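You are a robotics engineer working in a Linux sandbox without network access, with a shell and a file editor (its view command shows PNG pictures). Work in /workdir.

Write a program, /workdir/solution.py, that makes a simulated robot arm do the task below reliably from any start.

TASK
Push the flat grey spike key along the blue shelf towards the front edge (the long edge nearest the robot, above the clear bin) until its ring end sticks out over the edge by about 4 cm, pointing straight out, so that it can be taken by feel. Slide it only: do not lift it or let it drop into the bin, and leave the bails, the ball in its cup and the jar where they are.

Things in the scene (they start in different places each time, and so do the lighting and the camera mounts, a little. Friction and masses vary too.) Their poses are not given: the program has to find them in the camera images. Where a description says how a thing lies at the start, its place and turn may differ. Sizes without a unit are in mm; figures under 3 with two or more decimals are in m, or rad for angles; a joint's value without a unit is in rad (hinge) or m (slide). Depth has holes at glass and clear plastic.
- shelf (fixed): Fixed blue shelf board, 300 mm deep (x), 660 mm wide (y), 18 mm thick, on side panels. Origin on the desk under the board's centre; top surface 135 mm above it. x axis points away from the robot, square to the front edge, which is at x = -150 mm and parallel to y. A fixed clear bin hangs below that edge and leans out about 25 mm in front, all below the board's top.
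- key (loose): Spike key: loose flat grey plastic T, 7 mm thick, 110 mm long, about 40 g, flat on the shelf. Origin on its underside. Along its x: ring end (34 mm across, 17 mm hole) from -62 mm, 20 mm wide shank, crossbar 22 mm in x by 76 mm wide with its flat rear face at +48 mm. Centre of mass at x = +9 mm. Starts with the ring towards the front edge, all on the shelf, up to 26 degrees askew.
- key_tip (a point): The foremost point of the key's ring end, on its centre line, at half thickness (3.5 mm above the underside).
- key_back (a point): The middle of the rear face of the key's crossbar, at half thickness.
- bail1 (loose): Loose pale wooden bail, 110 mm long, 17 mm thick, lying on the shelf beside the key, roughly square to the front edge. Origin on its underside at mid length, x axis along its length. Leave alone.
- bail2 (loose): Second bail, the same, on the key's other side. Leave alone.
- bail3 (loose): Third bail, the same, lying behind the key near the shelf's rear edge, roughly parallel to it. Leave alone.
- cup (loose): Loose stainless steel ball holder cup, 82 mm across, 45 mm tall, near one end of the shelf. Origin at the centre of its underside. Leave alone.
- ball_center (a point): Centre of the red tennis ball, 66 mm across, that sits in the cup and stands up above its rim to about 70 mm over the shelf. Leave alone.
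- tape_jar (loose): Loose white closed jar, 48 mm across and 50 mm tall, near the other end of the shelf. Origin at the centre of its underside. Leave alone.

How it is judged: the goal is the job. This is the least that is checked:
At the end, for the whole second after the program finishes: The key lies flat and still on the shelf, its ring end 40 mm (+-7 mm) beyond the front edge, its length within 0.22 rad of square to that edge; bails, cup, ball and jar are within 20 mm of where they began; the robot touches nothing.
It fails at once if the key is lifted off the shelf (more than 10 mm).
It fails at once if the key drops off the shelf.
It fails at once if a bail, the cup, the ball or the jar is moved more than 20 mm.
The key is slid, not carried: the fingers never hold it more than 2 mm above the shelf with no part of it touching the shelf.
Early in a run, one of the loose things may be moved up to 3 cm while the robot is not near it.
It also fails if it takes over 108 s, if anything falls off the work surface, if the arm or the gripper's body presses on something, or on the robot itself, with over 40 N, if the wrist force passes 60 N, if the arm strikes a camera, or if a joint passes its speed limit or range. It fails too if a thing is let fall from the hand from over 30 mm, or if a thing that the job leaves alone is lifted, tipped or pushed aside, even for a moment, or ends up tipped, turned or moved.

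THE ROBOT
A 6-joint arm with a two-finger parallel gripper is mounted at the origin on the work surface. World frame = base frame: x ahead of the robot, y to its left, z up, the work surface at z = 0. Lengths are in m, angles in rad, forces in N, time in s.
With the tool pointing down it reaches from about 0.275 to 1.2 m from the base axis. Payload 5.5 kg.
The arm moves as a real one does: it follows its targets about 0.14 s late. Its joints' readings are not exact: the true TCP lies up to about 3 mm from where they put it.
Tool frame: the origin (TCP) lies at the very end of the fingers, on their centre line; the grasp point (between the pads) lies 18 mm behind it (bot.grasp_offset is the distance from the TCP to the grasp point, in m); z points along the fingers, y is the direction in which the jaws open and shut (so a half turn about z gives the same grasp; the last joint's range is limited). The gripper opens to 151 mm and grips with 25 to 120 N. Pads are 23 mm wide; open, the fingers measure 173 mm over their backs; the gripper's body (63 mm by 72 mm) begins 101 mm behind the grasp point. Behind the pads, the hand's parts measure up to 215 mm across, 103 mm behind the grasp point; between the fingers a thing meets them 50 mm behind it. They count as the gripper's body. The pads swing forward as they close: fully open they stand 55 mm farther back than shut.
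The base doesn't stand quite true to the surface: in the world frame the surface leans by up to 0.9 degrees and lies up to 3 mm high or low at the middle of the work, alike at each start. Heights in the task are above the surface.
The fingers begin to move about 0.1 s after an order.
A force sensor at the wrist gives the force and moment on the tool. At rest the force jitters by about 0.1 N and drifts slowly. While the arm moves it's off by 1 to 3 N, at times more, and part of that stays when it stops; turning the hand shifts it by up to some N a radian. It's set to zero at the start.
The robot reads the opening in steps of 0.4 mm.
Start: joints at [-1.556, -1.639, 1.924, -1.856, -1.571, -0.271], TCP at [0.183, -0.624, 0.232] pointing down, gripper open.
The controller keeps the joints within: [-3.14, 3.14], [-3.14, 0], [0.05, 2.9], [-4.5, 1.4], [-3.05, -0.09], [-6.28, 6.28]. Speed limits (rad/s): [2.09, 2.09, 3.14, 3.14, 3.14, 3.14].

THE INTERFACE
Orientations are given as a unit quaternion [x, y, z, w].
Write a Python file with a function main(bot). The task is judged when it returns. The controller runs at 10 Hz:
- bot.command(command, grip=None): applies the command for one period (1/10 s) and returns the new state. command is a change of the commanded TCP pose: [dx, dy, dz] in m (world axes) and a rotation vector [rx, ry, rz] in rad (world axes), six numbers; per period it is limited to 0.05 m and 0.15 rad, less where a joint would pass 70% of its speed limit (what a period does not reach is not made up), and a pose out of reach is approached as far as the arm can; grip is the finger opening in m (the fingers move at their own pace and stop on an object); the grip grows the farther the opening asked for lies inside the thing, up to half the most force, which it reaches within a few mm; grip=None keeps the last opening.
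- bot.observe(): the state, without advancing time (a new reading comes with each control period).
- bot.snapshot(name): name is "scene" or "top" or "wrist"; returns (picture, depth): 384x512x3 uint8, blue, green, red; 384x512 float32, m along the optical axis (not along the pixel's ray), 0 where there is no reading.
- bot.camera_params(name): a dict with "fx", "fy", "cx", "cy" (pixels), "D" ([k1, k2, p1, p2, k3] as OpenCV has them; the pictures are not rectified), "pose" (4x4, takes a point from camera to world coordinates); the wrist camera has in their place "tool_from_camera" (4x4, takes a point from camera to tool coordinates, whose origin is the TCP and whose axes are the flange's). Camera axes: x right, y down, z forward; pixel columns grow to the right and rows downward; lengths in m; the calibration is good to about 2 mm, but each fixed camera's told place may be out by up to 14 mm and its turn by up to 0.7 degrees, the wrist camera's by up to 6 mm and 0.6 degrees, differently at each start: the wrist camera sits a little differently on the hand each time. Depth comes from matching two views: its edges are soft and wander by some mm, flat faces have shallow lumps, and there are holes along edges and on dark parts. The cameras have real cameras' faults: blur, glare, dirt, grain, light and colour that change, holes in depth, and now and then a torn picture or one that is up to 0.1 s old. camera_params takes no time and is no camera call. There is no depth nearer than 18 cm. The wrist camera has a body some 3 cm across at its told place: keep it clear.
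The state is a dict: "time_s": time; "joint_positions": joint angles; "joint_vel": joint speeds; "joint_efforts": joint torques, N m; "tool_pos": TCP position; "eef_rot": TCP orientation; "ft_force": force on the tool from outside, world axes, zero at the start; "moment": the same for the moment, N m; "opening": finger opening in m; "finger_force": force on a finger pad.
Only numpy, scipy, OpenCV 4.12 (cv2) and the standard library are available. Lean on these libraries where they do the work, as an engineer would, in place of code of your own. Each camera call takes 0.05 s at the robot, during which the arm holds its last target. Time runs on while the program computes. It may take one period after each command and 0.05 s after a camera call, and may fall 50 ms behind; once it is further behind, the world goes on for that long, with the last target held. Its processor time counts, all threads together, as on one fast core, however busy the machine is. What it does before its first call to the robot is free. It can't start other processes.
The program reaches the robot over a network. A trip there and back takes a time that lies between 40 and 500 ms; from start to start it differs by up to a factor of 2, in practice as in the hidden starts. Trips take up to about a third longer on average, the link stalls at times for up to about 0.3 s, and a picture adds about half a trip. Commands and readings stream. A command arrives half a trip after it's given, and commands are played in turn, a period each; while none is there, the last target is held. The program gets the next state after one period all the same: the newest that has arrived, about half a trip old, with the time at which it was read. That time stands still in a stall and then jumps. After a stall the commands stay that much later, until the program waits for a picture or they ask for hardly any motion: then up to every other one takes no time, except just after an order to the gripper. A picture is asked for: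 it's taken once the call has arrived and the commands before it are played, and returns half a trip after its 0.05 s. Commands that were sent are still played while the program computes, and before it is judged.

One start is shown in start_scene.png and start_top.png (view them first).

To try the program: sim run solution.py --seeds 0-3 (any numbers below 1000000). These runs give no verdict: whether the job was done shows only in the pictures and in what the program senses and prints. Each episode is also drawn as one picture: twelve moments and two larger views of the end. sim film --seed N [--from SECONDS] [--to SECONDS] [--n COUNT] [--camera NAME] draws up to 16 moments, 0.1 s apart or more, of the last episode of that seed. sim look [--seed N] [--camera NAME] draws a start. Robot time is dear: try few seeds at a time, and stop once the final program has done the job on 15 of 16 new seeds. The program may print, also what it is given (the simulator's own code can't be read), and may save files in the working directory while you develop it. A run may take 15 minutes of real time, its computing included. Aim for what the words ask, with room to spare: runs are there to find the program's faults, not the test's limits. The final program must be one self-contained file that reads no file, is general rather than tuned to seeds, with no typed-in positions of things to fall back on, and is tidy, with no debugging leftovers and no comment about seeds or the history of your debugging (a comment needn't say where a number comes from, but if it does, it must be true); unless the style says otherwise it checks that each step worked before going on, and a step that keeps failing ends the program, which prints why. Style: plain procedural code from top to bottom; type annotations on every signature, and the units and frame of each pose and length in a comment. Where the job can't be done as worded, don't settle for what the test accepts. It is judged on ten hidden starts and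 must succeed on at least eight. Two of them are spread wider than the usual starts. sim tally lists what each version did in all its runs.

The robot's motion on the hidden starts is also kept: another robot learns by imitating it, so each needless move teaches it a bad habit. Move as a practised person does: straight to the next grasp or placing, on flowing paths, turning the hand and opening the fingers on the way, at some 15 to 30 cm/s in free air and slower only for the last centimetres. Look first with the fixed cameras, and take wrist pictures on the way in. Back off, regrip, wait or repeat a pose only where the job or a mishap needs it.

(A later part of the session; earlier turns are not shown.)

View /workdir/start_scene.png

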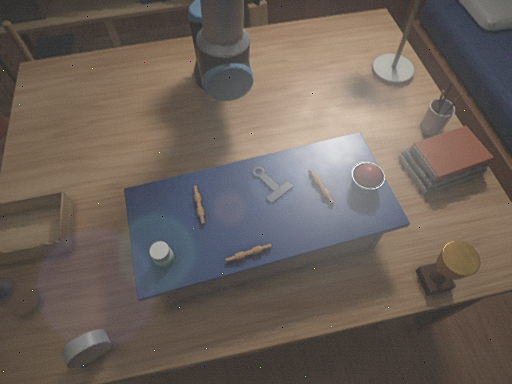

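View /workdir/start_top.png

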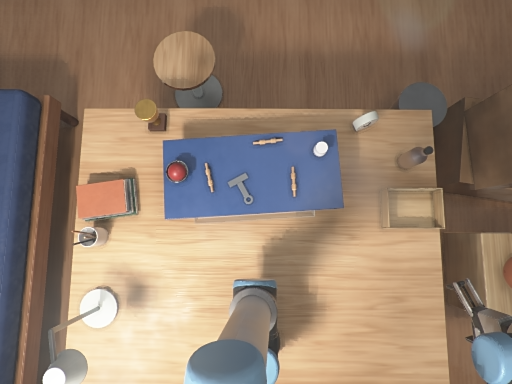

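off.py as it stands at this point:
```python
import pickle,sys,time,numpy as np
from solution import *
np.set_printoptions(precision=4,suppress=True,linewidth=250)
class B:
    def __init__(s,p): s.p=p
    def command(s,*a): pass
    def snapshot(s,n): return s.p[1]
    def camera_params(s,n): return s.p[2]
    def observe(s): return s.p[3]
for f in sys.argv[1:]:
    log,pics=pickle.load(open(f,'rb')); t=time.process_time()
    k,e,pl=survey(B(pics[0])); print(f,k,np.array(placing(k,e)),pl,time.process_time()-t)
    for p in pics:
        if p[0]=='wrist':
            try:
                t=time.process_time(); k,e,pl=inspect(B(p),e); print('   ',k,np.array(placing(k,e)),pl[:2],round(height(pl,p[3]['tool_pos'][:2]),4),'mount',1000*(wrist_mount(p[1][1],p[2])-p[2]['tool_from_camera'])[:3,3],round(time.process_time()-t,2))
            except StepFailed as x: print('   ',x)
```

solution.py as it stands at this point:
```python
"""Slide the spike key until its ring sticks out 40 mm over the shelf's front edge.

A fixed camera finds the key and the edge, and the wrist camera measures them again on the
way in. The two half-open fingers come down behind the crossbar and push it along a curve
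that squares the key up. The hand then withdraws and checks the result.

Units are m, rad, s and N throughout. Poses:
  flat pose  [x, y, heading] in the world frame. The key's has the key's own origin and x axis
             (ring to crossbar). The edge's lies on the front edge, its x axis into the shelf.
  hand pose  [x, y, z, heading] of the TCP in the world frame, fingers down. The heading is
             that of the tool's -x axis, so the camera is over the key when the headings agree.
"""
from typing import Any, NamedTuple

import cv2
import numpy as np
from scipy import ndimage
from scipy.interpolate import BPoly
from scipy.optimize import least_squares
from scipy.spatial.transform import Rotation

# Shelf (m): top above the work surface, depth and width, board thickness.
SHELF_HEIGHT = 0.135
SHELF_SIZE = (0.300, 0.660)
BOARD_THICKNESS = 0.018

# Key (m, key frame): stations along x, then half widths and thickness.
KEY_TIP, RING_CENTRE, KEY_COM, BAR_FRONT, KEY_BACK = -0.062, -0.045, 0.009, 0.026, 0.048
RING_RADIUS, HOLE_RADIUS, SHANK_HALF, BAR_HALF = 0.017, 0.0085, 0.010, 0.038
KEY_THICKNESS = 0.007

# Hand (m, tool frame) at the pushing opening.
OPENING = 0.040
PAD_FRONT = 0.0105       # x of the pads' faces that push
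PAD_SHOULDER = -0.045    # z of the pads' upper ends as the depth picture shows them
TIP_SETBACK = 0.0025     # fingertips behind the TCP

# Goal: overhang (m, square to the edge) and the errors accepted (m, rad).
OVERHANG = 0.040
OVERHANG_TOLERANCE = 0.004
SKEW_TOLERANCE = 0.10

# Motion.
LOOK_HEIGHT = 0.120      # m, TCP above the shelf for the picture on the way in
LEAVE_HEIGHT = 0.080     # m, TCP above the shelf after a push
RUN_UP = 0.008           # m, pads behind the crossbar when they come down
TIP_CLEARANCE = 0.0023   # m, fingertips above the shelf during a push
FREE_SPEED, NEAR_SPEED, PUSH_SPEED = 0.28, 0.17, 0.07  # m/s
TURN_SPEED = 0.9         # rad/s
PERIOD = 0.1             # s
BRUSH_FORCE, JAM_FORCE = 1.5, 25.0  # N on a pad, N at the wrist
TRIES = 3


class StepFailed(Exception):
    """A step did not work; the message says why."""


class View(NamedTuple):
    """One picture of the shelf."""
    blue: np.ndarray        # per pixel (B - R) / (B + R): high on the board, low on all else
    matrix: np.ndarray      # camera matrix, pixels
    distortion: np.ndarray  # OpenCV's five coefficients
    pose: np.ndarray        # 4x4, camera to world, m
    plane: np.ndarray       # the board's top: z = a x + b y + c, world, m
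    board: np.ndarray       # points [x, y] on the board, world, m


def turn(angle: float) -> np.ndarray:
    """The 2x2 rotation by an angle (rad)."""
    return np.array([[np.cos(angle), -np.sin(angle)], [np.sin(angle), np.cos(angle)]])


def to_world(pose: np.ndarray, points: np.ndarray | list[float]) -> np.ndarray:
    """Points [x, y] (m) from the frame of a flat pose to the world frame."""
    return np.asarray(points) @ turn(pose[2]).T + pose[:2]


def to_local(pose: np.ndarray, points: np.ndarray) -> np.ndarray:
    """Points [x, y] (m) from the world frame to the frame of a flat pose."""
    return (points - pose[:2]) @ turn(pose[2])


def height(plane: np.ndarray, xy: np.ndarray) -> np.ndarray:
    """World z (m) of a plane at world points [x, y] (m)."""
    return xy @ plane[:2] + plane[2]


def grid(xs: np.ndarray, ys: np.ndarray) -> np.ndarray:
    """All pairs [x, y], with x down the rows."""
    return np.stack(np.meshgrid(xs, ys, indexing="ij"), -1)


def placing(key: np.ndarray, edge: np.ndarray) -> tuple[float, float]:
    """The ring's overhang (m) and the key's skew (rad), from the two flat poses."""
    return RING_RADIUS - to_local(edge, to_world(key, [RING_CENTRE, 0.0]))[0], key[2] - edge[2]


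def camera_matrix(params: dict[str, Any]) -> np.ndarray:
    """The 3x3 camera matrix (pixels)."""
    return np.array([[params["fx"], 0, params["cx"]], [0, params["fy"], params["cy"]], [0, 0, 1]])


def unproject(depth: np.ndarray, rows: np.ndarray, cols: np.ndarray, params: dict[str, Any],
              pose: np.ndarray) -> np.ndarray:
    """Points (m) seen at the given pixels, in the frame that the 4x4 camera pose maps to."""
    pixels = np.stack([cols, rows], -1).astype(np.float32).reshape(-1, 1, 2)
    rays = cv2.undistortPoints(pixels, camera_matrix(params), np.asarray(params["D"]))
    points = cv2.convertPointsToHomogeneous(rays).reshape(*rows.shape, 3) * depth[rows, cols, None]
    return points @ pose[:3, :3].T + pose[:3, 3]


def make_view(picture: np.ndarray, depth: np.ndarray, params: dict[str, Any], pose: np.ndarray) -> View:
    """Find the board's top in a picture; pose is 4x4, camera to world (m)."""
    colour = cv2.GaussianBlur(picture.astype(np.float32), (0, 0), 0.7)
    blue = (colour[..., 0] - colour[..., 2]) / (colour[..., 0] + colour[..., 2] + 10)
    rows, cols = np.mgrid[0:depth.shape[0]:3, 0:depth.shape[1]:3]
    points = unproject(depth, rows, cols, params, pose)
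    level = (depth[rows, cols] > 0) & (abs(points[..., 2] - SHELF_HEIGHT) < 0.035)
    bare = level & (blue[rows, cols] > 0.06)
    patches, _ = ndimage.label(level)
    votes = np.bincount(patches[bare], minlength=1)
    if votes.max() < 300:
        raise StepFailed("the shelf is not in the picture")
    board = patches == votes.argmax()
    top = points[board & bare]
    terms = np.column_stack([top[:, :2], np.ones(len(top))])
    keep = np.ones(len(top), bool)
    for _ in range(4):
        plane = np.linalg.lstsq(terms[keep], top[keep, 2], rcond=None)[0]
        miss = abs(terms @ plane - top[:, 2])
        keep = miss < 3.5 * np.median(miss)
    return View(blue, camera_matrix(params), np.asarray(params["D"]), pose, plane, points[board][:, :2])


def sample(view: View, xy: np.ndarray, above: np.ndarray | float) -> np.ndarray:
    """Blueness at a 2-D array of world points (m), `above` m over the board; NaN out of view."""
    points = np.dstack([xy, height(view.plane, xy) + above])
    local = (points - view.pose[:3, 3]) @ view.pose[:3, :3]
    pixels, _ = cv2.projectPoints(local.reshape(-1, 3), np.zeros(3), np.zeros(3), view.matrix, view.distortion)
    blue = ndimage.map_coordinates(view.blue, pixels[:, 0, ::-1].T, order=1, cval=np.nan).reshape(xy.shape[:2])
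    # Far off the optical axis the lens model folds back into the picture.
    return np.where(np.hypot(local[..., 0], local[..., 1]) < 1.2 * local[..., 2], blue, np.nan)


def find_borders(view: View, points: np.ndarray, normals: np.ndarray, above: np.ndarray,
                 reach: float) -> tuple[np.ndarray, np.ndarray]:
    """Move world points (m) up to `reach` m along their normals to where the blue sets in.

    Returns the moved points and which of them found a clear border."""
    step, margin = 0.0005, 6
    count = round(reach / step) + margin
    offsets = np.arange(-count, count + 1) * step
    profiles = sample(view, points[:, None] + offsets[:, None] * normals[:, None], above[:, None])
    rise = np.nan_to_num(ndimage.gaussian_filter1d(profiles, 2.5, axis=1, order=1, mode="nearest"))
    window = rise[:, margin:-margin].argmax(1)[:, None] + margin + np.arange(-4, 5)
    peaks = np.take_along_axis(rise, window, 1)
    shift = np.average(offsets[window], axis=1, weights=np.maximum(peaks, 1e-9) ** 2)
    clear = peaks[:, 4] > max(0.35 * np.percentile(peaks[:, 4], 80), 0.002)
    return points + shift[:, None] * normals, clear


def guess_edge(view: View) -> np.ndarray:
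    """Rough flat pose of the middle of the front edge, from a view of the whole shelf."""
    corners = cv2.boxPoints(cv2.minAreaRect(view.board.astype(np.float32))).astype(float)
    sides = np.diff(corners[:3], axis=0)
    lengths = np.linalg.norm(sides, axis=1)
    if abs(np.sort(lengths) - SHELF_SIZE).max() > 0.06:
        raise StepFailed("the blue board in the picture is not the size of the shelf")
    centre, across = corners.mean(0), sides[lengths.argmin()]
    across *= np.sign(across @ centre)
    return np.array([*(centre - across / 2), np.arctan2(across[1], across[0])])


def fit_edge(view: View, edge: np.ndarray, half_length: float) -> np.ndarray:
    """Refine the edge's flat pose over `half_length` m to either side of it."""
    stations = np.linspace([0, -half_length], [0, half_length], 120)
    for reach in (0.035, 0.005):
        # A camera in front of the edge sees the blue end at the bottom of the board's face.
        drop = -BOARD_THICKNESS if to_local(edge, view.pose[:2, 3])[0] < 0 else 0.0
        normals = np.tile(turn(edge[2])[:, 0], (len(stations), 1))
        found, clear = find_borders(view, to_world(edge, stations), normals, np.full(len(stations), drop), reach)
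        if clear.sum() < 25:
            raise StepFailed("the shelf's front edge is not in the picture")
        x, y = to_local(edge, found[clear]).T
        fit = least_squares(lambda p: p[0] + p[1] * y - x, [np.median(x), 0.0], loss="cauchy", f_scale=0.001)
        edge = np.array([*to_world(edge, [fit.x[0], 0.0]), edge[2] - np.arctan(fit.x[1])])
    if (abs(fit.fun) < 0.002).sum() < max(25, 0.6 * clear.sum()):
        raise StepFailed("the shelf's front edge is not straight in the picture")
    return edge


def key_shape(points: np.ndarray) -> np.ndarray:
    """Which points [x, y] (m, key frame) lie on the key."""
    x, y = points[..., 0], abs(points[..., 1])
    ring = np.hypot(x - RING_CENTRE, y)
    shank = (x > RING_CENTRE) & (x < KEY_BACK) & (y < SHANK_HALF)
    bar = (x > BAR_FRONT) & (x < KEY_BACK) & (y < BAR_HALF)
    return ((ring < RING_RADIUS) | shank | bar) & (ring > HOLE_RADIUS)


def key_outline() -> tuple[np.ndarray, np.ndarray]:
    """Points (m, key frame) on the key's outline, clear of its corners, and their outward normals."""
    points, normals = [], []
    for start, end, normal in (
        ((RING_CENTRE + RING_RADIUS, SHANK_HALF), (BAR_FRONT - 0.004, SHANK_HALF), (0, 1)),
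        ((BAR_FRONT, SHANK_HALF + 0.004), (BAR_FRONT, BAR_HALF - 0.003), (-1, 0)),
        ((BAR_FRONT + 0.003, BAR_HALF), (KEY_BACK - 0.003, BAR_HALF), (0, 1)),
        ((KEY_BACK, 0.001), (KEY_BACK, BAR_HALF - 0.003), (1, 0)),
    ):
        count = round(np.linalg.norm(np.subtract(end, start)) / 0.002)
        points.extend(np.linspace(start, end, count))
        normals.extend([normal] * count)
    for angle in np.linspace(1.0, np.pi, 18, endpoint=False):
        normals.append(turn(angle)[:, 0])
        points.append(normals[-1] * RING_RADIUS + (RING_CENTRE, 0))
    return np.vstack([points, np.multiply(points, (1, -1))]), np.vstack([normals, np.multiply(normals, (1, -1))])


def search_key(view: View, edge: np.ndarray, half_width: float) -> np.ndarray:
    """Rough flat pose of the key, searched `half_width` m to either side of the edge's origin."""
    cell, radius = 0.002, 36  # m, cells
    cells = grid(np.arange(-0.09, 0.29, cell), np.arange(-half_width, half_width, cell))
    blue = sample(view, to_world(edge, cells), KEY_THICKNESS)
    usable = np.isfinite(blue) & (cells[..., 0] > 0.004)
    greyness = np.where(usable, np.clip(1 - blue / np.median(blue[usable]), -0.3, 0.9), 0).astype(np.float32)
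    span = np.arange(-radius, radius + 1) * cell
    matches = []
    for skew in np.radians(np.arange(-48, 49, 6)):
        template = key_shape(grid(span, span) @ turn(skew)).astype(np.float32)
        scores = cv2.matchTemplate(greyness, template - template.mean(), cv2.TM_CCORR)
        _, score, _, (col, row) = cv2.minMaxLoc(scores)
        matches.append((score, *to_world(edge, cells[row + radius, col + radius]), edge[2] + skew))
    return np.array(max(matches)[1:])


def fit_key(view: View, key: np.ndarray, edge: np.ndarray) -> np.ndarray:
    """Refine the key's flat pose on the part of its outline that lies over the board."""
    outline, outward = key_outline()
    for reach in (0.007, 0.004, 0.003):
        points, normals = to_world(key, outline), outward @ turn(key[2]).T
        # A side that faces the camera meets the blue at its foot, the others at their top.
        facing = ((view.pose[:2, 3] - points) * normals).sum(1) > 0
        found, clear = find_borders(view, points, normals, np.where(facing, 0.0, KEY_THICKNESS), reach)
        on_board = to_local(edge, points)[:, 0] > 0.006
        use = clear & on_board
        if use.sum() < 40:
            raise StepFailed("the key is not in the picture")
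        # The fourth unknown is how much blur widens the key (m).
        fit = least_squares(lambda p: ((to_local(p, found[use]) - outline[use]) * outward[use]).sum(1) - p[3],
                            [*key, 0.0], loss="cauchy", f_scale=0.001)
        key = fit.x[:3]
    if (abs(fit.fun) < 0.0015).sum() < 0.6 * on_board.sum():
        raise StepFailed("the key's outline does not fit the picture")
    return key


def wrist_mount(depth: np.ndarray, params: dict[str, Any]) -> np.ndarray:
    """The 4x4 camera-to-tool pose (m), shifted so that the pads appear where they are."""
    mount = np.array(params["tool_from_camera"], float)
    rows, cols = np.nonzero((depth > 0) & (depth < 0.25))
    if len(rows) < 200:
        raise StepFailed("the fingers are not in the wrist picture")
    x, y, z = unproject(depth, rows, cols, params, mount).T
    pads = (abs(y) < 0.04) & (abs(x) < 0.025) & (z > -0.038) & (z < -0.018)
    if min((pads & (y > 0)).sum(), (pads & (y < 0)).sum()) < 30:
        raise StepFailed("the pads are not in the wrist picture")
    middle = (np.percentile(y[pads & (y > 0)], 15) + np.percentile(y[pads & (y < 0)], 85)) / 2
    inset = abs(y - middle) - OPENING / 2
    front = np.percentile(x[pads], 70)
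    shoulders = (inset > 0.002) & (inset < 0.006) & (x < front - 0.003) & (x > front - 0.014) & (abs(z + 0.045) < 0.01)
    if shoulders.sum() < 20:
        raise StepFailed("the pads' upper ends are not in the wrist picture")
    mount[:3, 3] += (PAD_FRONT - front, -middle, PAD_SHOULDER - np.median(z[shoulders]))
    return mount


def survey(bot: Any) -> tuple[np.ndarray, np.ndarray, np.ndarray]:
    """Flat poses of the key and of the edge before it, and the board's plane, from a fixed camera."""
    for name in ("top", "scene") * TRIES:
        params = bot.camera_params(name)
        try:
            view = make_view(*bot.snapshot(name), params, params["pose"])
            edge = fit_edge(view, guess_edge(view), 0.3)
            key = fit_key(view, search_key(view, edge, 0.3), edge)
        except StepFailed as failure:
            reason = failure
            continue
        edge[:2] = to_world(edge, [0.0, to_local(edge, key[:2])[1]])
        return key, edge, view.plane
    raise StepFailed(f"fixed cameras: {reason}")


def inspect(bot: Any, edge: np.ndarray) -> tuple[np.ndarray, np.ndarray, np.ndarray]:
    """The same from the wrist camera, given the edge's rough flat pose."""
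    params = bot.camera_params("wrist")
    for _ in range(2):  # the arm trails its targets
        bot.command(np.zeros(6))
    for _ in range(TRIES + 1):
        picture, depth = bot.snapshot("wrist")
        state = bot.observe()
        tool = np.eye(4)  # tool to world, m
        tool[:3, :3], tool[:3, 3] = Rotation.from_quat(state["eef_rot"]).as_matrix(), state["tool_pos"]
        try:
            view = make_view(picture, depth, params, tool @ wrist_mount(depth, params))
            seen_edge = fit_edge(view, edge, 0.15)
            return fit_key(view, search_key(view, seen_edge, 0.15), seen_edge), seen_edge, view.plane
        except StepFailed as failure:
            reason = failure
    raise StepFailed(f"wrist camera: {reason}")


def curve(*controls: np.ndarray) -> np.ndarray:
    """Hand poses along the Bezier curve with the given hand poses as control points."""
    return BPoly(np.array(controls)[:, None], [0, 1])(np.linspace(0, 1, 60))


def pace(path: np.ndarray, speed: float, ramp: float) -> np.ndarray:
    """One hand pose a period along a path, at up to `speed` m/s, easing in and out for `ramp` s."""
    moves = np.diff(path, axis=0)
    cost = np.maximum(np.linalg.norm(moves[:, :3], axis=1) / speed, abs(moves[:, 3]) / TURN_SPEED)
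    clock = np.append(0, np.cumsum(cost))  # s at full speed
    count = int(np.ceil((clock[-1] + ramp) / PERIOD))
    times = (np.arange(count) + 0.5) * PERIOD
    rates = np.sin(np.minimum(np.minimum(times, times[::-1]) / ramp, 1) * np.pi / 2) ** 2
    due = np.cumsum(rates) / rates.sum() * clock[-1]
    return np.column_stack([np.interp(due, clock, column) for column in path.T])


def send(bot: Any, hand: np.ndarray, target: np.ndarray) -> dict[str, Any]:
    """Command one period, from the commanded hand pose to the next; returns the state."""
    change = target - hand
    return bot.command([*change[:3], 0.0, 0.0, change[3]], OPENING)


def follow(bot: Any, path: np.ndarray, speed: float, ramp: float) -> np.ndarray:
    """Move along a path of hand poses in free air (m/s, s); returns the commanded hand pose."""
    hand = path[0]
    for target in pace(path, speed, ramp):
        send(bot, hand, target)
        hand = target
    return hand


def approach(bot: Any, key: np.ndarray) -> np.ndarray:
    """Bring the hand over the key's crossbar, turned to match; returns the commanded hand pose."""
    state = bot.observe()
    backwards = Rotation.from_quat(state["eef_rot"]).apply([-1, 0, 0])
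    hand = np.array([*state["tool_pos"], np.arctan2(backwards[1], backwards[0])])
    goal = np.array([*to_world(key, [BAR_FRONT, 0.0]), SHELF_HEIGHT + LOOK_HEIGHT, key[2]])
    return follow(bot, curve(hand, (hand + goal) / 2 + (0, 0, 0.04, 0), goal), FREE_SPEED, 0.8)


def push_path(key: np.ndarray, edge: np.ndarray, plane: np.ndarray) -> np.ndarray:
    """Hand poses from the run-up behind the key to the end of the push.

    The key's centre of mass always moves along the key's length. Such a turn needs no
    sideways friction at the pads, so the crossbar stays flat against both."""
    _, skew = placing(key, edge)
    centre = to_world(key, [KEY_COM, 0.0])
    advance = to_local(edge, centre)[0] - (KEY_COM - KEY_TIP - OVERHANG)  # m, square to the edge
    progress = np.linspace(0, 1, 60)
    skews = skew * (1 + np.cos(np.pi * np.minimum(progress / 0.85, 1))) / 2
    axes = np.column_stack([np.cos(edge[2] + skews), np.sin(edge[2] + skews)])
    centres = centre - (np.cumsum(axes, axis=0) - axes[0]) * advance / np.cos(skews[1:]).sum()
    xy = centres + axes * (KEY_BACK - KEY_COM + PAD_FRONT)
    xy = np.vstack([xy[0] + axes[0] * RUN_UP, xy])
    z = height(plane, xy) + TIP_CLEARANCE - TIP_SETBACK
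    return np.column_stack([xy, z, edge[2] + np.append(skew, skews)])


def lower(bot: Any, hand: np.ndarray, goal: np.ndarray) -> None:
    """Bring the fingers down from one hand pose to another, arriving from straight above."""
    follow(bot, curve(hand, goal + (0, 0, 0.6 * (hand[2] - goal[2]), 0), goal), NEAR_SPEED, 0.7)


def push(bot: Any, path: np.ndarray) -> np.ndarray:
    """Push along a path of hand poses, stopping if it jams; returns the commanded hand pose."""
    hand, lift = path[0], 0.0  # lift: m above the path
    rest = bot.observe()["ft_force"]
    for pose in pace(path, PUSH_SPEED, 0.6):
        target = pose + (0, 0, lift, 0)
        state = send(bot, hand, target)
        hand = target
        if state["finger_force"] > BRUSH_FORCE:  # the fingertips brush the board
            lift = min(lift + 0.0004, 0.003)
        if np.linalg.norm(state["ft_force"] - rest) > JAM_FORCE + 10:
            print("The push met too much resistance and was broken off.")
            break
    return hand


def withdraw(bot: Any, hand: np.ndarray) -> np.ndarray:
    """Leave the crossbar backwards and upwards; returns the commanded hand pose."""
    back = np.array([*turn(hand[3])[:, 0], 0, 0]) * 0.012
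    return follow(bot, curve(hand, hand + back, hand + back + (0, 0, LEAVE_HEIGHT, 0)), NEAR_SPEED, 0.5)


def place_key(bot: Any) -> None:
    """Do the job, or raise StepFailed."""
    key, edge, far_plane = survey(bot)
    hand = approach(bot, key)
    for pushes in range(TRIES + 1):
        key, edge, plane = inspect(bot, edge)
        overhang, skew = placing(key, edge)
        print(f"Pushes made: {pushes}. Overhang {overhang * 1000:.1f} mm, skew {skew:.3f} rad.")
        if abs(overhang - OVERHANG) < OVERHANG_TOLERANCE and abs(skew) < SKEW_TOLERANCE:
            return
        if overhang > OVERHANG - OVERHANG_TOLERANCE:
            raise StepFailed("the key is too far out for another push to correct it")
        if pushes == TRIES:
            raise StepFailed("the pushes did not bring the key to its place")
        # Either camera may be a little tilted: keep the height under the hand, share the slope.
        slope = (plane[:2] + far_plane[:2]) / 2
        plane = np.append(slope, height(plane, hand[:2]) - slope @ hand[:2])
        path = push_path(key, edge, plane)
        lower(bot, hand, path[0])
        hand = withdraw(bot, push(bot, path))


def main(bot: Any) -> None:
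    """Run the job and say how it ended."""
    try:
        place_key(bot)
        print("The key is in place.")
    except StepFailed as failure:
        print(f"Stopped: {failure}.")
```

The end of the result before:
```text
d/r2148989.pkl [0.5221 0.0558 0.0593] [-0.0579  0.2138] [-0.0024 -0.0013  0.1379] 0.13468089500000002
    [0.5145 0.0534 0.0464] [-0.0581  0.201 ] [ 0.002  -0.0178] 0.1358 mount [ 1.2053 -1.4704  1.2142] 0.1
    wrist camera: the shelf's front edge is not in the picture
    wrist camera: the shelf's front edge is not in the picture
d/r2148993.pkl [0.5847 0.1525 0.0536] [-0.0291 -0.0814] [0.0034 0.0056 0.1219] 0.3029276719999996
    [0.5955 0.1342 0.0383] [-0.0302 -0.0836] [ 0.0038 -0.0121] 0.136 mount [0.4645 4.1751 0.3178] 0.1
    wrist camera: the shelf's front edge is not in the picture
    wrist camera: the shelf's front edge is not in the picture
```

```bash
cd /workdir; mkdir -p old; mv d/r*.pkl old; cat solution.py touch.py wrap.py > dev.py; sim run dev.py --seeds 2-7; python3 off.py d/r*.pkl
```

```text
seed 2: ran (21.69 s, 0.17 s of it while the program computed)
  peaks (forces smoothed over 0.04 s; joint_speed as a share of its limit): {'wrist_N': 11.36, 'joint_speed': 0.43}
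  printed:
    Pushes made: 0. Overhang -48.4 mm, skew -0.400 rad.
    start(+2) TOUCH clearance mm 5.43 z [0.67096894 0.03771716 0.13361418] 0.4461153838201426
    end TOUCH clearance mm 3.57 z [0.58921768 0.08573451 0.13294105] 1.3195829418691574
    Pushes made: 1. Overhang 40.1 mm, skew -0.006 rad.
    The key is in place.
    /workdir/d/r2152019.pkl
seed 3: ran (24.41 s, 0.14 s of it while the program computed)
  peaks (forces smoothed over 0.04 s; joint_speed as a share of its limit): {'wrist_N': 11.75, 'joint_speed': 0.43}
  printed:
    Pushes made: 0. Overhang -19.9 mm, skew -0.308 rad.
    start(+2) TOUCH clearance mm 5.40 z [0.63525247 0.02681821 0.13344828] 0.8285178711230401
    end TOUCH clearance mm 3.46 z [0.5722009  0.05060346 0.13301521] 0.5693144611723255
    Pushes made: 1. Overhang 40.7 mm, skew -0.002 rad.
    The key is in place.
    /workdir/d/r2152044.pkl
seed 4: ran (20.17 s, 0.14 s of it while the program computed)
  peaks (forces smoothed over 0.04 s; joint_speed as a share of its limit): {'wrist_N': 11.82, 'joint_speed': 0.44}
  printed:
    Pushes made: 0. Overhang -48.6 mm, skew -0.295 rad.
    start(+2) TOUCH clearance mm 3.76 z [ 0.64826427 -0.10126385  0.13410556] 0.34765993957904584
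    end TOUCH clearance mm 2.30 z [ 0.56078737 -0.06241588  0.13339779] 1.3274970420752652
    Pushes made: 1. Overhang 41.4 mm, skew 0.002 rad.
    The key is in place.
    /workdir/d/r2152018.pkl
seed 5: ran (24.52 s, 0.09 s of it while the program computed)
  peaks (forces smoothed over 0.04 s; joint_speed as a share of its limit): {'wrist_N': 13.63, 'joint_speed': 0.45}
  printed:
    Pushes made: 0. Overhang -19.5 mm, skew -0.409 rad.
    start(+2) TOUCH clearance mm 4.55 z [0.61810196 0.00144171 0.13343292] 1.1354405952442903
    end TOUCH clearance mm 2.73 z [0.56245884 0.03809866 0.13300076] 0.804685128678102
    Pushes made: 1. Overhang 41.3 mm, skew -0.005 rad.
    The key is in place.
    /workdir/d/r2152071.pkl
seed 6: ran (25.58 s, 0.36 s of it while the program computed)
  peaks (forces smoothed over 0.04 s; joint_speed as a share of its limit): {'wrist_N': 11.85, 'joint_speed': 0.4}
  printed:
    Pushes made: 0. Overhang -66.7 mm, skew -0.151 rad.
    start(+2) TOUCH clearance mm 5.53 z [0.64654131 0.0619203  0.13335812] 1.3390266218630131
    end TOUCH clearance mm 3.59 z [0.53397017 0.08249255 0.13267695] 0.7404141897131922
    Stopped: wrist camera: the key's outline does not fit the picture.
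    /workdir/d/r2152358.pkl
seed 7: ran (27.82 s, 0.17 s of it while the program computed)
  peaks (forces smoothed over 0.04 s; joint_speed as a share of its limit): {'wrist_N': 14.02, 'joint_speed': 0.4}
  printed:
    Pushes made: 0. Overhang -31.4 mm, skew 0.289 rad.
    start(+2) TOUCH clearance mm 5.10 z [0.56250197 0.09141843 0.13277283] 1.3589713859983021
    end TOUCH clearance mm 2.90 z [0.48593271 0.07304307 0.13245655] 1.1336008037324063
    Stopped: wrist camera: the key's outline does not fit the picture.
    /workdir/d/r2152369.pkl
seed 2 drawn, picture: /workdir/pics/film_12_2.png
seed 3 drawn, picture: /workdir/pics/film_12_3.png
seed 4 drawn, picture: /workdir/pics/film_12_4.png
seed 5 drawn, picture: /workdir/pics/film_12_5.png
seed 6 drawn, picture: /workdir/pics/film_12_6.png
seed 7 drawn, picture: /workdir/pics/film_12_7.png
6 run
d/r2152018.pkl [ 0.5808 -0.0691 -0.4353] [-0.0469 -0.2979] [-0.0037 -0.0031  0.1234] 0.13432635900000012
    [ 0.5876 -0.074  -0.4232] [-0.0486 -0.295 ] [ 0.0008 -0.0121] 0.136 mount [-1.7561 -0.1793 -5.5006] 0.1
    [ 0.5017 -0.0541 -0.1255] [0.0414 0.0023] [ 0.0014 -0.0112] 0.1361 mount [-2.0209 -0.1647 -5.6118] 0.09
d/r2152019.pkl [ 0.6265  0.0765 -0.5292] [-0.0472 -0.4049] [ 0.0067 -0.0006  0.1376] 0.10693299899999986
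    [ 0.6138  0.0717 -0.5357] [-0.0484 -0.4004] [ 0.0028 -0.0052] 0.1371 mount [ 2.3795 -1.2066  0.3435] 0.09
    [ 0.53    0.0947 -0.1391] [ 0.0401 -0.0058] [ 0.0005 -0.0046] 0.1369 mount [ 2.547  -1.1743  0.0682] 0.08
d/r2152044.pkl [ 0.5733  0.0404 -0.2795] [-0.0181 -0.3025] [ 0.0001 -0.0133  0.1416] 0.105212941
    [ 0.5715  0.0459 -0.2914] [-0.0199 -0.3081] [ 0.0011 -0.0145] 0.1369 mount [-2.3666  0.1338  2.7756] 0.09
    [0.5131 0.0508 0.0153] [ 0.0407 -0.0016] [ 0.0025 -0.0139] 0.137 mount [-2.571   0.2098  2.5654] 0.08
d/r2152071.pkl [ 0.56    0.0352 -0.4844] [-0.019 -0.408] [ 0.0014 -0.0032  0.128 ] 0.11355581300000006
    [ 0.5593  0.0325 -0.4852] [-0.0195 -0.4088] [ 0.0002 -0.008 ] 0.136 mount [-5.6935 -1.7535 -2.8523] 0.11
    [ 0.5024  0.0439 -0.0801] [ 0.0413 -0.0046] [-0.001 -0.008] 0.1362 mount [-5.3207 -1.5628 -3.0375] 0.07
d/r2152358.pkl [ 0.5778  0.075  -0.1825] [-0.0665 -0.1483] [ 0.0038 -0.0116  0.1302] 0.14303217600000018
    [ 0.5813  0.075  -0.1974] [-0.0667 -0.1507] [ 0.0026 -0.0133] 0.1368 mount [-2.1515 -1.7221  4.7324] 0.1
    wrist camera: the key's outline does not fit the picture
    wrist camera: the key's outline does not fit the picture
    wrist camera: the key's outline does not fit the picture
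    wrist camera: the key's outline does not fit the picture
d/r2152369.pkl [0.4957 0.0764 0.2134] [-0.0303  0.2899] [ 0.0108 -0.0039  0.1286] 0.10441781100000025
    [0.4974 0.0779 0.2049] [-0.0314  0.2887] [ 0.0054 -0.0067] 0.1358 mount [-1.2868  1.6807  0.6437] 0.09
    wrist camera: the key's outline does not fit the picture
    wrist camera: the key's outline does not fit the picture
    wrist camera: the key's outline does not fit the picture
    wrist camera: the key's outline does not fit the picture
```

```bash
cd /workdir; cat > w4.py <<'E'
import pickle,sys,cv2,numpy as np
rows=[]
for f in sys.argv[1:]:
    log,pics=pickle.load(open(f,'rb')); w=[p[1][0] for p in pics if p[0]=='wrist']
    c=cv2.GaussianBlur(w[-1].astype('f4'),(0,0),.7); b=(c[...,0]-c[...,2])/(c[...,0]+c[...,2]+10)
    rows.append(np.hstack([w[0],w[-1],cv2.applyColorMap(np.clip((b+.2)/.8*255,0,255).astype('u1'),cv2.COLORMAP_TURBO)]))
cv2.imwrite('a.png',np.vstack(rows))
E
python3 w4.py d/r2152358.pkl d/r2152369.pkl d/r2152018.pkl d/r2152071.pkl
```

View /workdir/a.png

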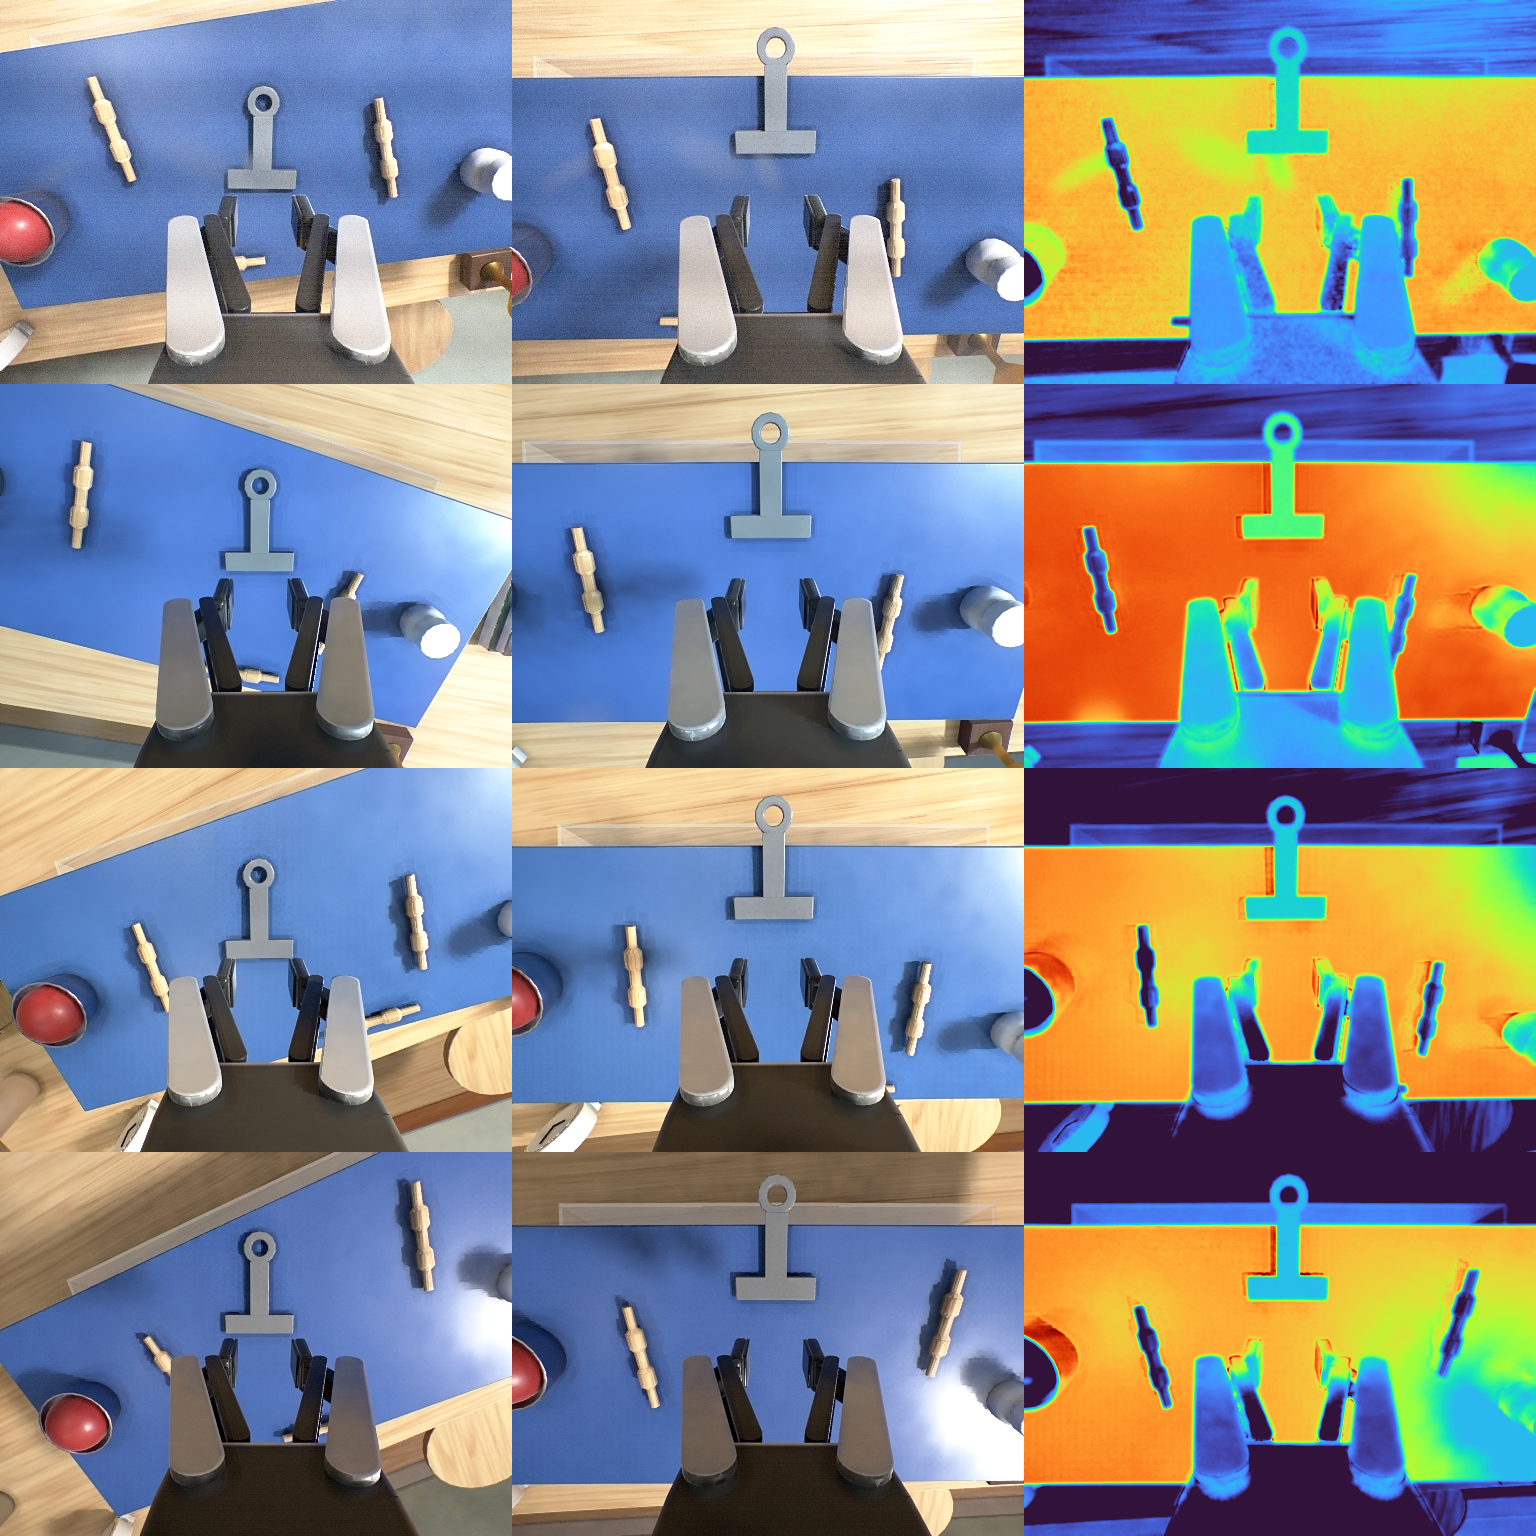

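```bash
cd /workdir; cat > cal.py <<'E'
import pickle,glob,numpy as np
from solution import *
np.set_printoptions(precision=2,suppress=True,linewidth=250)
def mount(depth,params,q,lo,hi,win,it):
    m=np.array(params['tool_from_camera']); r,c=np.nonzero((depth>0)&(depth<.25))
    for _ in range(it):
        x,y,z=unproject(depth,r,c,params,m).T
        pads = (abs(y) < 0.04) & (abs(x) < 0.025) & (z > -0.038) & (z < -0.018)
        middle = (np.percentile(y[pads & (y > 0)], 15) + np.percentile(y[pads & (y < 0)], 85)) / 2
        inset = abs(y - middle) - OPENING / 2; front = np.percentile(x[pads], 70)
        s=(inset>lo)&(inset<hi)&(x<front-.003)&(x>front-.014)&(abs(z+.045)<win)
        m[:3,3]+=(PAD_FRONT-front,-middle,-.045-np.percentile(z[s],q))
    return m,s.sum()
D=[]
for f in sorted(glob.glob('old/r*.pkl')+glob.glob('d/r*.pkl')):
    log,pics=pickle.load(open(f,'rb')); p=pics[1]; st=p[3]
    ct=[s for _,_,s in log if s['finger_force']>.3][0]['tool_pos']
    T=np.eye(4); T[:3,:3]=Rotation.from_quat(st['eef_rot']).as_matrix(); T[:3,3]=st['tool_pos']
    D.append((p,T,ct))
for a in [(50,.002,.006,.01,1),(50,.002,.006,.01,3),(25,.002,.006,.01,3),(25,.0,.006,.01,3),(50,.0,.006,.008,3),(25,.002,.008,.01,3),(50,.003,.008,.008,3),(15,-.002,.006,.01,3)]:
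    o=[];n=[]
    for p,T,ct in D:
        m,k=mount(p[1][1],p[2],*a); v=make_view(*p[1],p[2],T@m); o.append(1000*(height(v.plane,ct[:2])-ct[2])); n.append(int(k))
    print(a,np.array(o),np.mean(o).round(2),np.std(o).round(2),n)
E
python3 cal.py
```

```text
(50, 0.002, 0.006, 0.01, 1) [2.16 3.64 3.62 2.78 3.71 3.18 2.82 3.21] 3.14 0.5 [210, 210, 208, 210, 219, 240, 233, 228]
(50, 0.002, 0.006, 0.01, 3) [2.25 3.57 3.46 2.9  3.56 3.18 2.71 3.2 ] 3.1 0.43 [199, 210, 220, 200, 242, 238, 238, 231]
(25, 0.002, 0.006, 0.01, 3) [0.8  2.04 1.66 1.07 2.27 1.54 0.65 1.55] 1.45 0.54 [202, 208, 224, 209, 240, 242, 242, 232]
(25, 0.0, 0.006, 0.01, 3) [1.71 3.02 2.71 1.91 2.99 2.56 1.78 2.37] 2.38 0.49 [310, 322, 344, 288, 349, 364, 352, 343]
(50, 0.0, 0.006, 0.008, 3) [3.73 4.82 4.85 3.91 4.72 4.48 3.68 4.78] 4.37 0.48 [301, 310, 320, 272, 335, 355, 326, 328]
(25, 0.002, 0.008, 0.01, 3) [0.8  2.02 1.66 0.8  1.81 1.5  0.64 1.39] 1.33 0.49 [203, 215, 224, 232, 253, 252, 263, 242]
(50, 0.003, 0.008, 0.008, 3) [1.63 3.01 2.74 2.12 3.08 2.47 2.01 2.35] 2.42 0.47 [135, 158, 144, 152, 177, 185, 184, 174]
(15, -0.002, 0.006, 0.01, 3) [-0.1   1.93  1.29  0.11  1.66  1.24 -0.57  1.17] 0.84 0.85 [297, 325, 344, 277, 354, 360, 337, 337]
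```

```bash
cd /workdir; cat > ed.py <<'E'
import re
s=open('solution.py').read()
def rep(a,b):
    global s
    assert s.count(a)==1,a
    s=s.replace(a,b)
def between(a,b,new):
    global s
    i=s.index(a); j=s.index(b,i); s=s[:i]+new+s[j:]
between("PAD_FRONT = ","\n# Goal",'''PAD_FRONT = 0.0115       # x of the pads' faces that push
TIP_SETBACK = 0.0025     # fingertips behind the TCP
SEEN_FRONT = 0.0105      # x of those faces as the soft depth picture shows them
SEEN_SHOULDER = -0.0445  # z of the pads' upper ends, likewise
HAND_RANGE = 0.25        # along the wrist camera's axis: whatever is nearer is the hand
''')
rep("LOOK_HEIGHT = 0.120      # m, TCP above the shelf for the picture on the way in\n","LOOK_HEIGHT = 0.135      # m, TCP above the shelf for the picture on the way in\nLOOK_AHEAD = 0.140       # m, farthest the edge may then lie before the TCP to be well in view\n")
rep("1.5, 25.0","1.5, 30.0")
rep("cv2.matchTemplate(greyness, template - template.mean(), cv2.TM_CCORR)","cv2.matchTemplate(greyness, template, cv2.TM_CCOEFF_NORMED)")
rep('''    span = np.arange(-radius, radius + 1) * cell
''','''    greyness[::8, ::8] += 0.1  # a correlation is undefined on a blank patch
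    span = np.arange(-radius, radius + 1) * cell
''')
rep("that lies over the board","that shows against the board")
rep('''        on_board = to_local(edge, points)[:, 0] > 0.006
        use = clear & on_board
''','''        beside = sample(view, (points + 0.004 * normals)[:, None], 0.0)[:, 0]
        shown = np.isfinite(beside) & (to_local(edge, points)[:, 0] > 0.006)
        use = clear & shown
''')
rep("< 0.6 * on_board.sum()","< max(55, 0.6 * shown.sum())")
rep("NaN out of view","NaN where unseen")
between("def wrist_mount","def survey",'''def wrist_mount(depth: np.ndarray, params: dict[str, Any]) -> np.ndarray:
    """The 4x4 camera-to-tool pose (m), shifted so that the pads appear where they are."""
    mount = np.array(params["tool_from_camera"], float)
    rows, cols = np.nonzero((depth > 0) & (depth < HAND_RANGE))
    if len(rows) < 200:
        raise StepFailed("the fingers are not in the wrist picture")
    for _ in range(3):
        x, y, z = unproject(depth, rows, cols, params, mount).T  # m, tool frame
        pads = (abs(x) < 0.025) & (abs(y) < 0.04) & (abs(z + 0.028) < 0.01)
        sides = y[pads & (y > 0)], y[pads & (y < 0)]
        if min(map(len, sides)) < 30:
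            raise StepFailed("the pads are not in the wrist picture")
        middle = (np.percentile(sides[0], 15) + np.percentile(sides[1], 85)) / 2
        front = np.percentile(x[pads], 70)
        inset = abs(y - middle) - OPENING / 2
        shoulders = (abs(inset - 0.004) < 0.002) & (abs(front - x - 0.0085) < 0.0055) & (abs(z - SEEN_SHOULDER) < 0.01)
        if shoulders.sum() < 20:
            raise StepFailed("the pads' upper ends are not in the wrist picture")
        mount[:3, 3] += (SEEN_FRONT - front, -middle, SEEN_SHOULDER - np.median(z[shoulders]))
    return mount


def hand_pixels(depth: np.ndarray) -> np.ndarray:
    """Which pixels of a wrist picture show the hand: the near patch that reaches its foot."""
    patches, _ = ndimage.label(ndimage.binary_opening(depth < HAND_RANGE, iterations=2))
    foot = patches[-10]
    return ndimage.binary_dilation(np.isin(patches, foot[foot > 0]), iterations=2)


''')
between("def inspect","def curve",'''def inspect(bot: Any, hand: np.ndarray, edge: np.ndarray) -> tuple[np.ndarray, np.ndarray, np.ndarray]:
    """The same from the wrist camera, given the commanded hand pose and the edge's rough flat pose."""
    params = bot.camera_params("wrist")
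    for _ in range(2):  # the arm trails its targets
        send(bot, hand, hand)
    for _ in range(2):
        picture, depth = bot.snapshot("wrist")
        state = bot.observe()
        tool = np.eye(4)  # tool to world, m
        tool[:3, :3], tool[:3, 3] = Rotation.from_quat(state["eef_rot"]).as_matrix(), state["tool_pos"]
        try:
            if np.linalg.norm(state["tool_pos"] - hand[:3]) > 0.002 or abs(state["opening"] - OPENING) > 0.002:
                raise StepFailed("the hand is not as it was commanded")
            view = make_view(picture, depth, params, tool @ wrist_mount(depth, params))
            view.blue[hand_pixels(depth)] = np.nan
            seen_edge = fit_edge(view, edge, 0.15)
            return fit_key(view, search_key(view, seen_edge, 0.15), seen_edge), seen_edge, view.plane
        except StepFailed as failure:
            reason = failure
    raise StepFailed(f"wrist camera: {reason}")


''')
between("def approach","def push_path",'''def approach(bot: Any, key: np.ndarray, edge: np.ndarray) -> np.ndarray:
    """Bring the hand over the key's crossbar, turned to match; returns the commanded hand pose."""
    state = bot.observe()
    backwards = Rotation.from_quat(state["eef_rot"]).apply([-1, 0, 0])
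    hand = np.array([*state["tool_pos"], np.arctan2(backwards[1], backwards[0])])
    station = min(KEY_BACK, LOOK_AHEAD - to_local(edge, key[:2])[0])  # m, key frame x
    goal = np.array([*to_world(key, [station, 0.0]), SHELF_HEIGHT + LOOK_HEIGHT, key[2]])
    return follow(bot, curve(hand, (hand + goal) / 2 + (0, 0, 0.04, 0), goal), FREE_SPEED, 0.8)


def measure(bot: Any, hand: np.ndarray, edge: np.ndarray) -> tuple[np.ndarray, np.ndarray, np.ndarray, np.ndarray]:
    """Inspect, from higher up and aside if glare or the fingers spoil the view.

    Returns the commanded hand pose, the flat poses of key and edge, and the board's plane."""
    for _ in range(TRIES - 1):
        try:
            return hand, *inspect(bot, hand, edge)
        except StepFailed as failure:
            print(f"Looking from elsewhere ({failure}).")
            shift = np.array([*turn(hand[3])[:, 1] * 0.05, 0.04, 0.0])  # m, world
            hand = follow(bot, curve(hand, hand + shift), NEAR_SPEED, 0.5)
    return hand, *inspect(bot, hand, edge)


''')
between("def lower","def withdraw",'''def push(bot: Any, hand: np.ndarray, path: np.ndarray) -> np.ndarray:
    """Come down onto a path of hand poses and push along it; returns the commanded hand pose."""
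    above = path[0] + (0, 0, 0.6 * (hand[2] - path[0, 2]), 0)
    descent, stroke = pace(curve(hand, above, path[0]), NEAR_SPEED, 0.7), pace(path, PUSH_SPEED, 0.6)
    overlap = 3  # periods of the run-up that round off the end of the descent
    descent[-overlap:] += stroke[:overlap] - path[0]
    rest, lift = bot.observe()["ft_force"], 0.0  # N, world; m above the path
    for pose in np.vstack([descent, stroke[overlap:]]):
        target = pose + (0, 0, lift, 0)
        state = send(bot, hand, target)
        hand = target
        if state["finger_force"] > BRUSH_FORCE:  # the fingertips brush the board
            lift = min(lift + 0.0004, 0.003)
        if np.linalg.norm(state["ft_force"] - rest) > JAM_FORCE:
            print("The push met too much resistance and was broken off.")
            break
    return hand


''')
rep("approach(bot, key)\n","approach(bot, key, edge)\n")
rep("key, edge, plane = inspect(bot, edge)","hand, key, edge, plane = measure(bot, hand, edge)")
rep('''        path = push_path(key, edge, plane)
        lower(bot, hand, path[0])
        hand = withdraw(bot, push(bot, path))
''','''        hand = push(bot, hand, push_path(key, edge, plane))
        hand = withdraw(bot, hand)
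''')
open('solution.py','w').write(s)
E
python3 ed.py; sed -i "s/inspect(B(p),e)/inspect(B(p),np.r_[p[3]['tool_pos'],0],e)/" off.py
cat >> off.py <<'E'
    p=pics[-1]
    try:
        v=make_view(*p[1],p[2],p[2]['pose']); e=fit_edge(v,guess_edge(v),.3); print('    final',p[0],np.array(placing(fit_key(v,search_key(v,e,.3),e),e)))
    except StepFailed as x: print('    final',x)
    print('    max finger force',max(s['finger_force'] for _,_,s in log))
E
python3 off.py d/r*.pkl
```

```text
d/r2152018.pkl [ 0.5808 -0.0691 -0.4353] [-0.0469 -0.2979] [-0.0037 -0.0031  0.1234] 0.13032890399999997
    [ 0.5878 -0.074  -0.4229] [-0.0486 -0.2947] [ 0.0008 -0.0121] 0.1356 mount [-1.9487 -0.1948 -5.0989] 0.1
    [ 0.5019 -0.0542 -0.1255] [0.0414 0.0023] [ 0.0014 -0.0112] 0.1356 mount [-2.224  -0.2451 -5.1849] 0.09
    final the shelf's front edge is not in the picture
    max finger force 4.654950036347145
d/r2152019.pkl [ 0.6265  0.0765 -0.5292] [-0.0472 -0.4049] [ 0.0067 -0.0006  0.1376] 0.11317789299999981
    [ 0.6137  0.0717 -0.5357] [-0.0483 -0.4004] [ 0.0028 -0.0052] 0.1365 mount [ 2.4415 -1.1826  0.9231] 0.09
    [ 0.53    0.0947 -0.1391] [ 0.0401 -0.0058] [ 0.0005 -0.0046] 0.1364 mount [ 2.5562 -1.1726  0.5682] 0.08
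    final the key's outline does not fit the picture
    max finger force 5.292032900615595
d/r2152044.pkl [ 0.5733  0.0404 -0.2795] [-0.0181 -0.3025] [ 0.0001 -0.0133  0.1416] 0.1320257429999998
    [ 0.5715  0.0459 -0.2914] [-0.0199 -0.3081] [ 0.0011 -0.0145] 0.1363 mount [-2.3046  0.0464  3.4314] 0.12
    [0.5131 0.0507 0.0152] [ 0.0407 -0.0017] [ 0.0025 -0.0139] 0.1364 mount [-2.5287  0.1271  3.1461] 0.1
    final the key's outline does not fit the picture
    max finger force 4.9724086968490155
d/r2152071.pkl [ 0.56    0.0352 -0.4844] [-0.019 -0.408] [ 0.0014 -0.0032  0.128 ] 0.10699477800000023
    [ 0.5594  0.0324 -0.4837] [-0.0195 -0.4074] [ 0.0002 -0.008 ] 0.1357 mount [-5.8096 -1.7274 -2.4693] 0.09
    [ 0.5025  0.0439 -0.0801] [ 0.0413 -0.0045] [-0.001 -0.008] 0.1358 mount [-5.4722 -1.5256 -2.5569] 0.11
    final the key's outline does not fit the picture
    max finger force 5.467394465667894
d/r2152358.pkl [ 0.5778  0.075  -0.1825] [-0.0665 -0.1483] [ 0.0038 -0.0116  0.1302] 0.11925899300000031
    [ 0.5813  0.075  -0.1975] [-0.0667 -0.1508] [ 0.0026 -0.0133] 0.1362 mount [-2.1082 -1.7071  5.3835] 0.1
    [ 0.4745  0.0858 -0.0451] [ 0.04   -0.0005] [ 0.0029 -0.013 ] 0.1364 mount [-1.9275 -1.7     4.7561] 0.08
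    [ 0.4747  0.0858 -0.044 ] [0.04   0.0006] [ 0.0031 -0.0131] 0.136 mount [-2.046  -1.6976  5.0666] 0.09
    [ 0.4746  0.086  -0.045 ] [ 0.0401 -0.0001] [ 0.0031 -0.013 ] 0.1358 mount [-2.0222 -1.5423  5.3238] 0.1
    [ 0.4745  0.0859 -0.0447] [0.0402 0.0006] [ 0.0028 -0.013 ] 0.136 mount [-1.9468 -1.6397  5.1012] 0.1
    final scene [ 0.0445 -0.0186]
    max finger force 5.2711795453797095
d/r2152369.pkl [0.4957 0.0764 0.2134] [-0.0303  0.2899] [ 0.0108 -0.0039  0.1286] 0.12293710899999999
    [0.4973 0.0779 0.2048] [-0.0314  0.2886] [ 0.0054 -0.0067] 0.1353 mount [-1.2161  1.6852  1.1437] 0.1
    [ 0.4271  0.0779 -0.0799] [0.0404 0.0034] [ 0.0057 -0.0081] 0.1352 mount [-1.2177  1.8701  1.3328] 0.1
    [ 0.4269  0.0776 -0.0801] [0.0404 0.0033] [ 0.0057 -0.0082] 0.135 mount [-1.0269  1.6125  1.3802] 0.09
    [ 0.4272  0.0776 -0.0799] [0.0404 0.0034] [ 0.006  -0.0083] 0.135 mount [-1.2467  1.593   1.4284] 0.09
    [ 0.4271  0.0776 -0.0801] [0.0404 0.0032] [ 0.0059 -0.0082] 0.1351 mount [-1.1797  1.5864  1.3264] 0.09
    final scene [0.046  0.0021]
    max finger force 5.91423154794029
```

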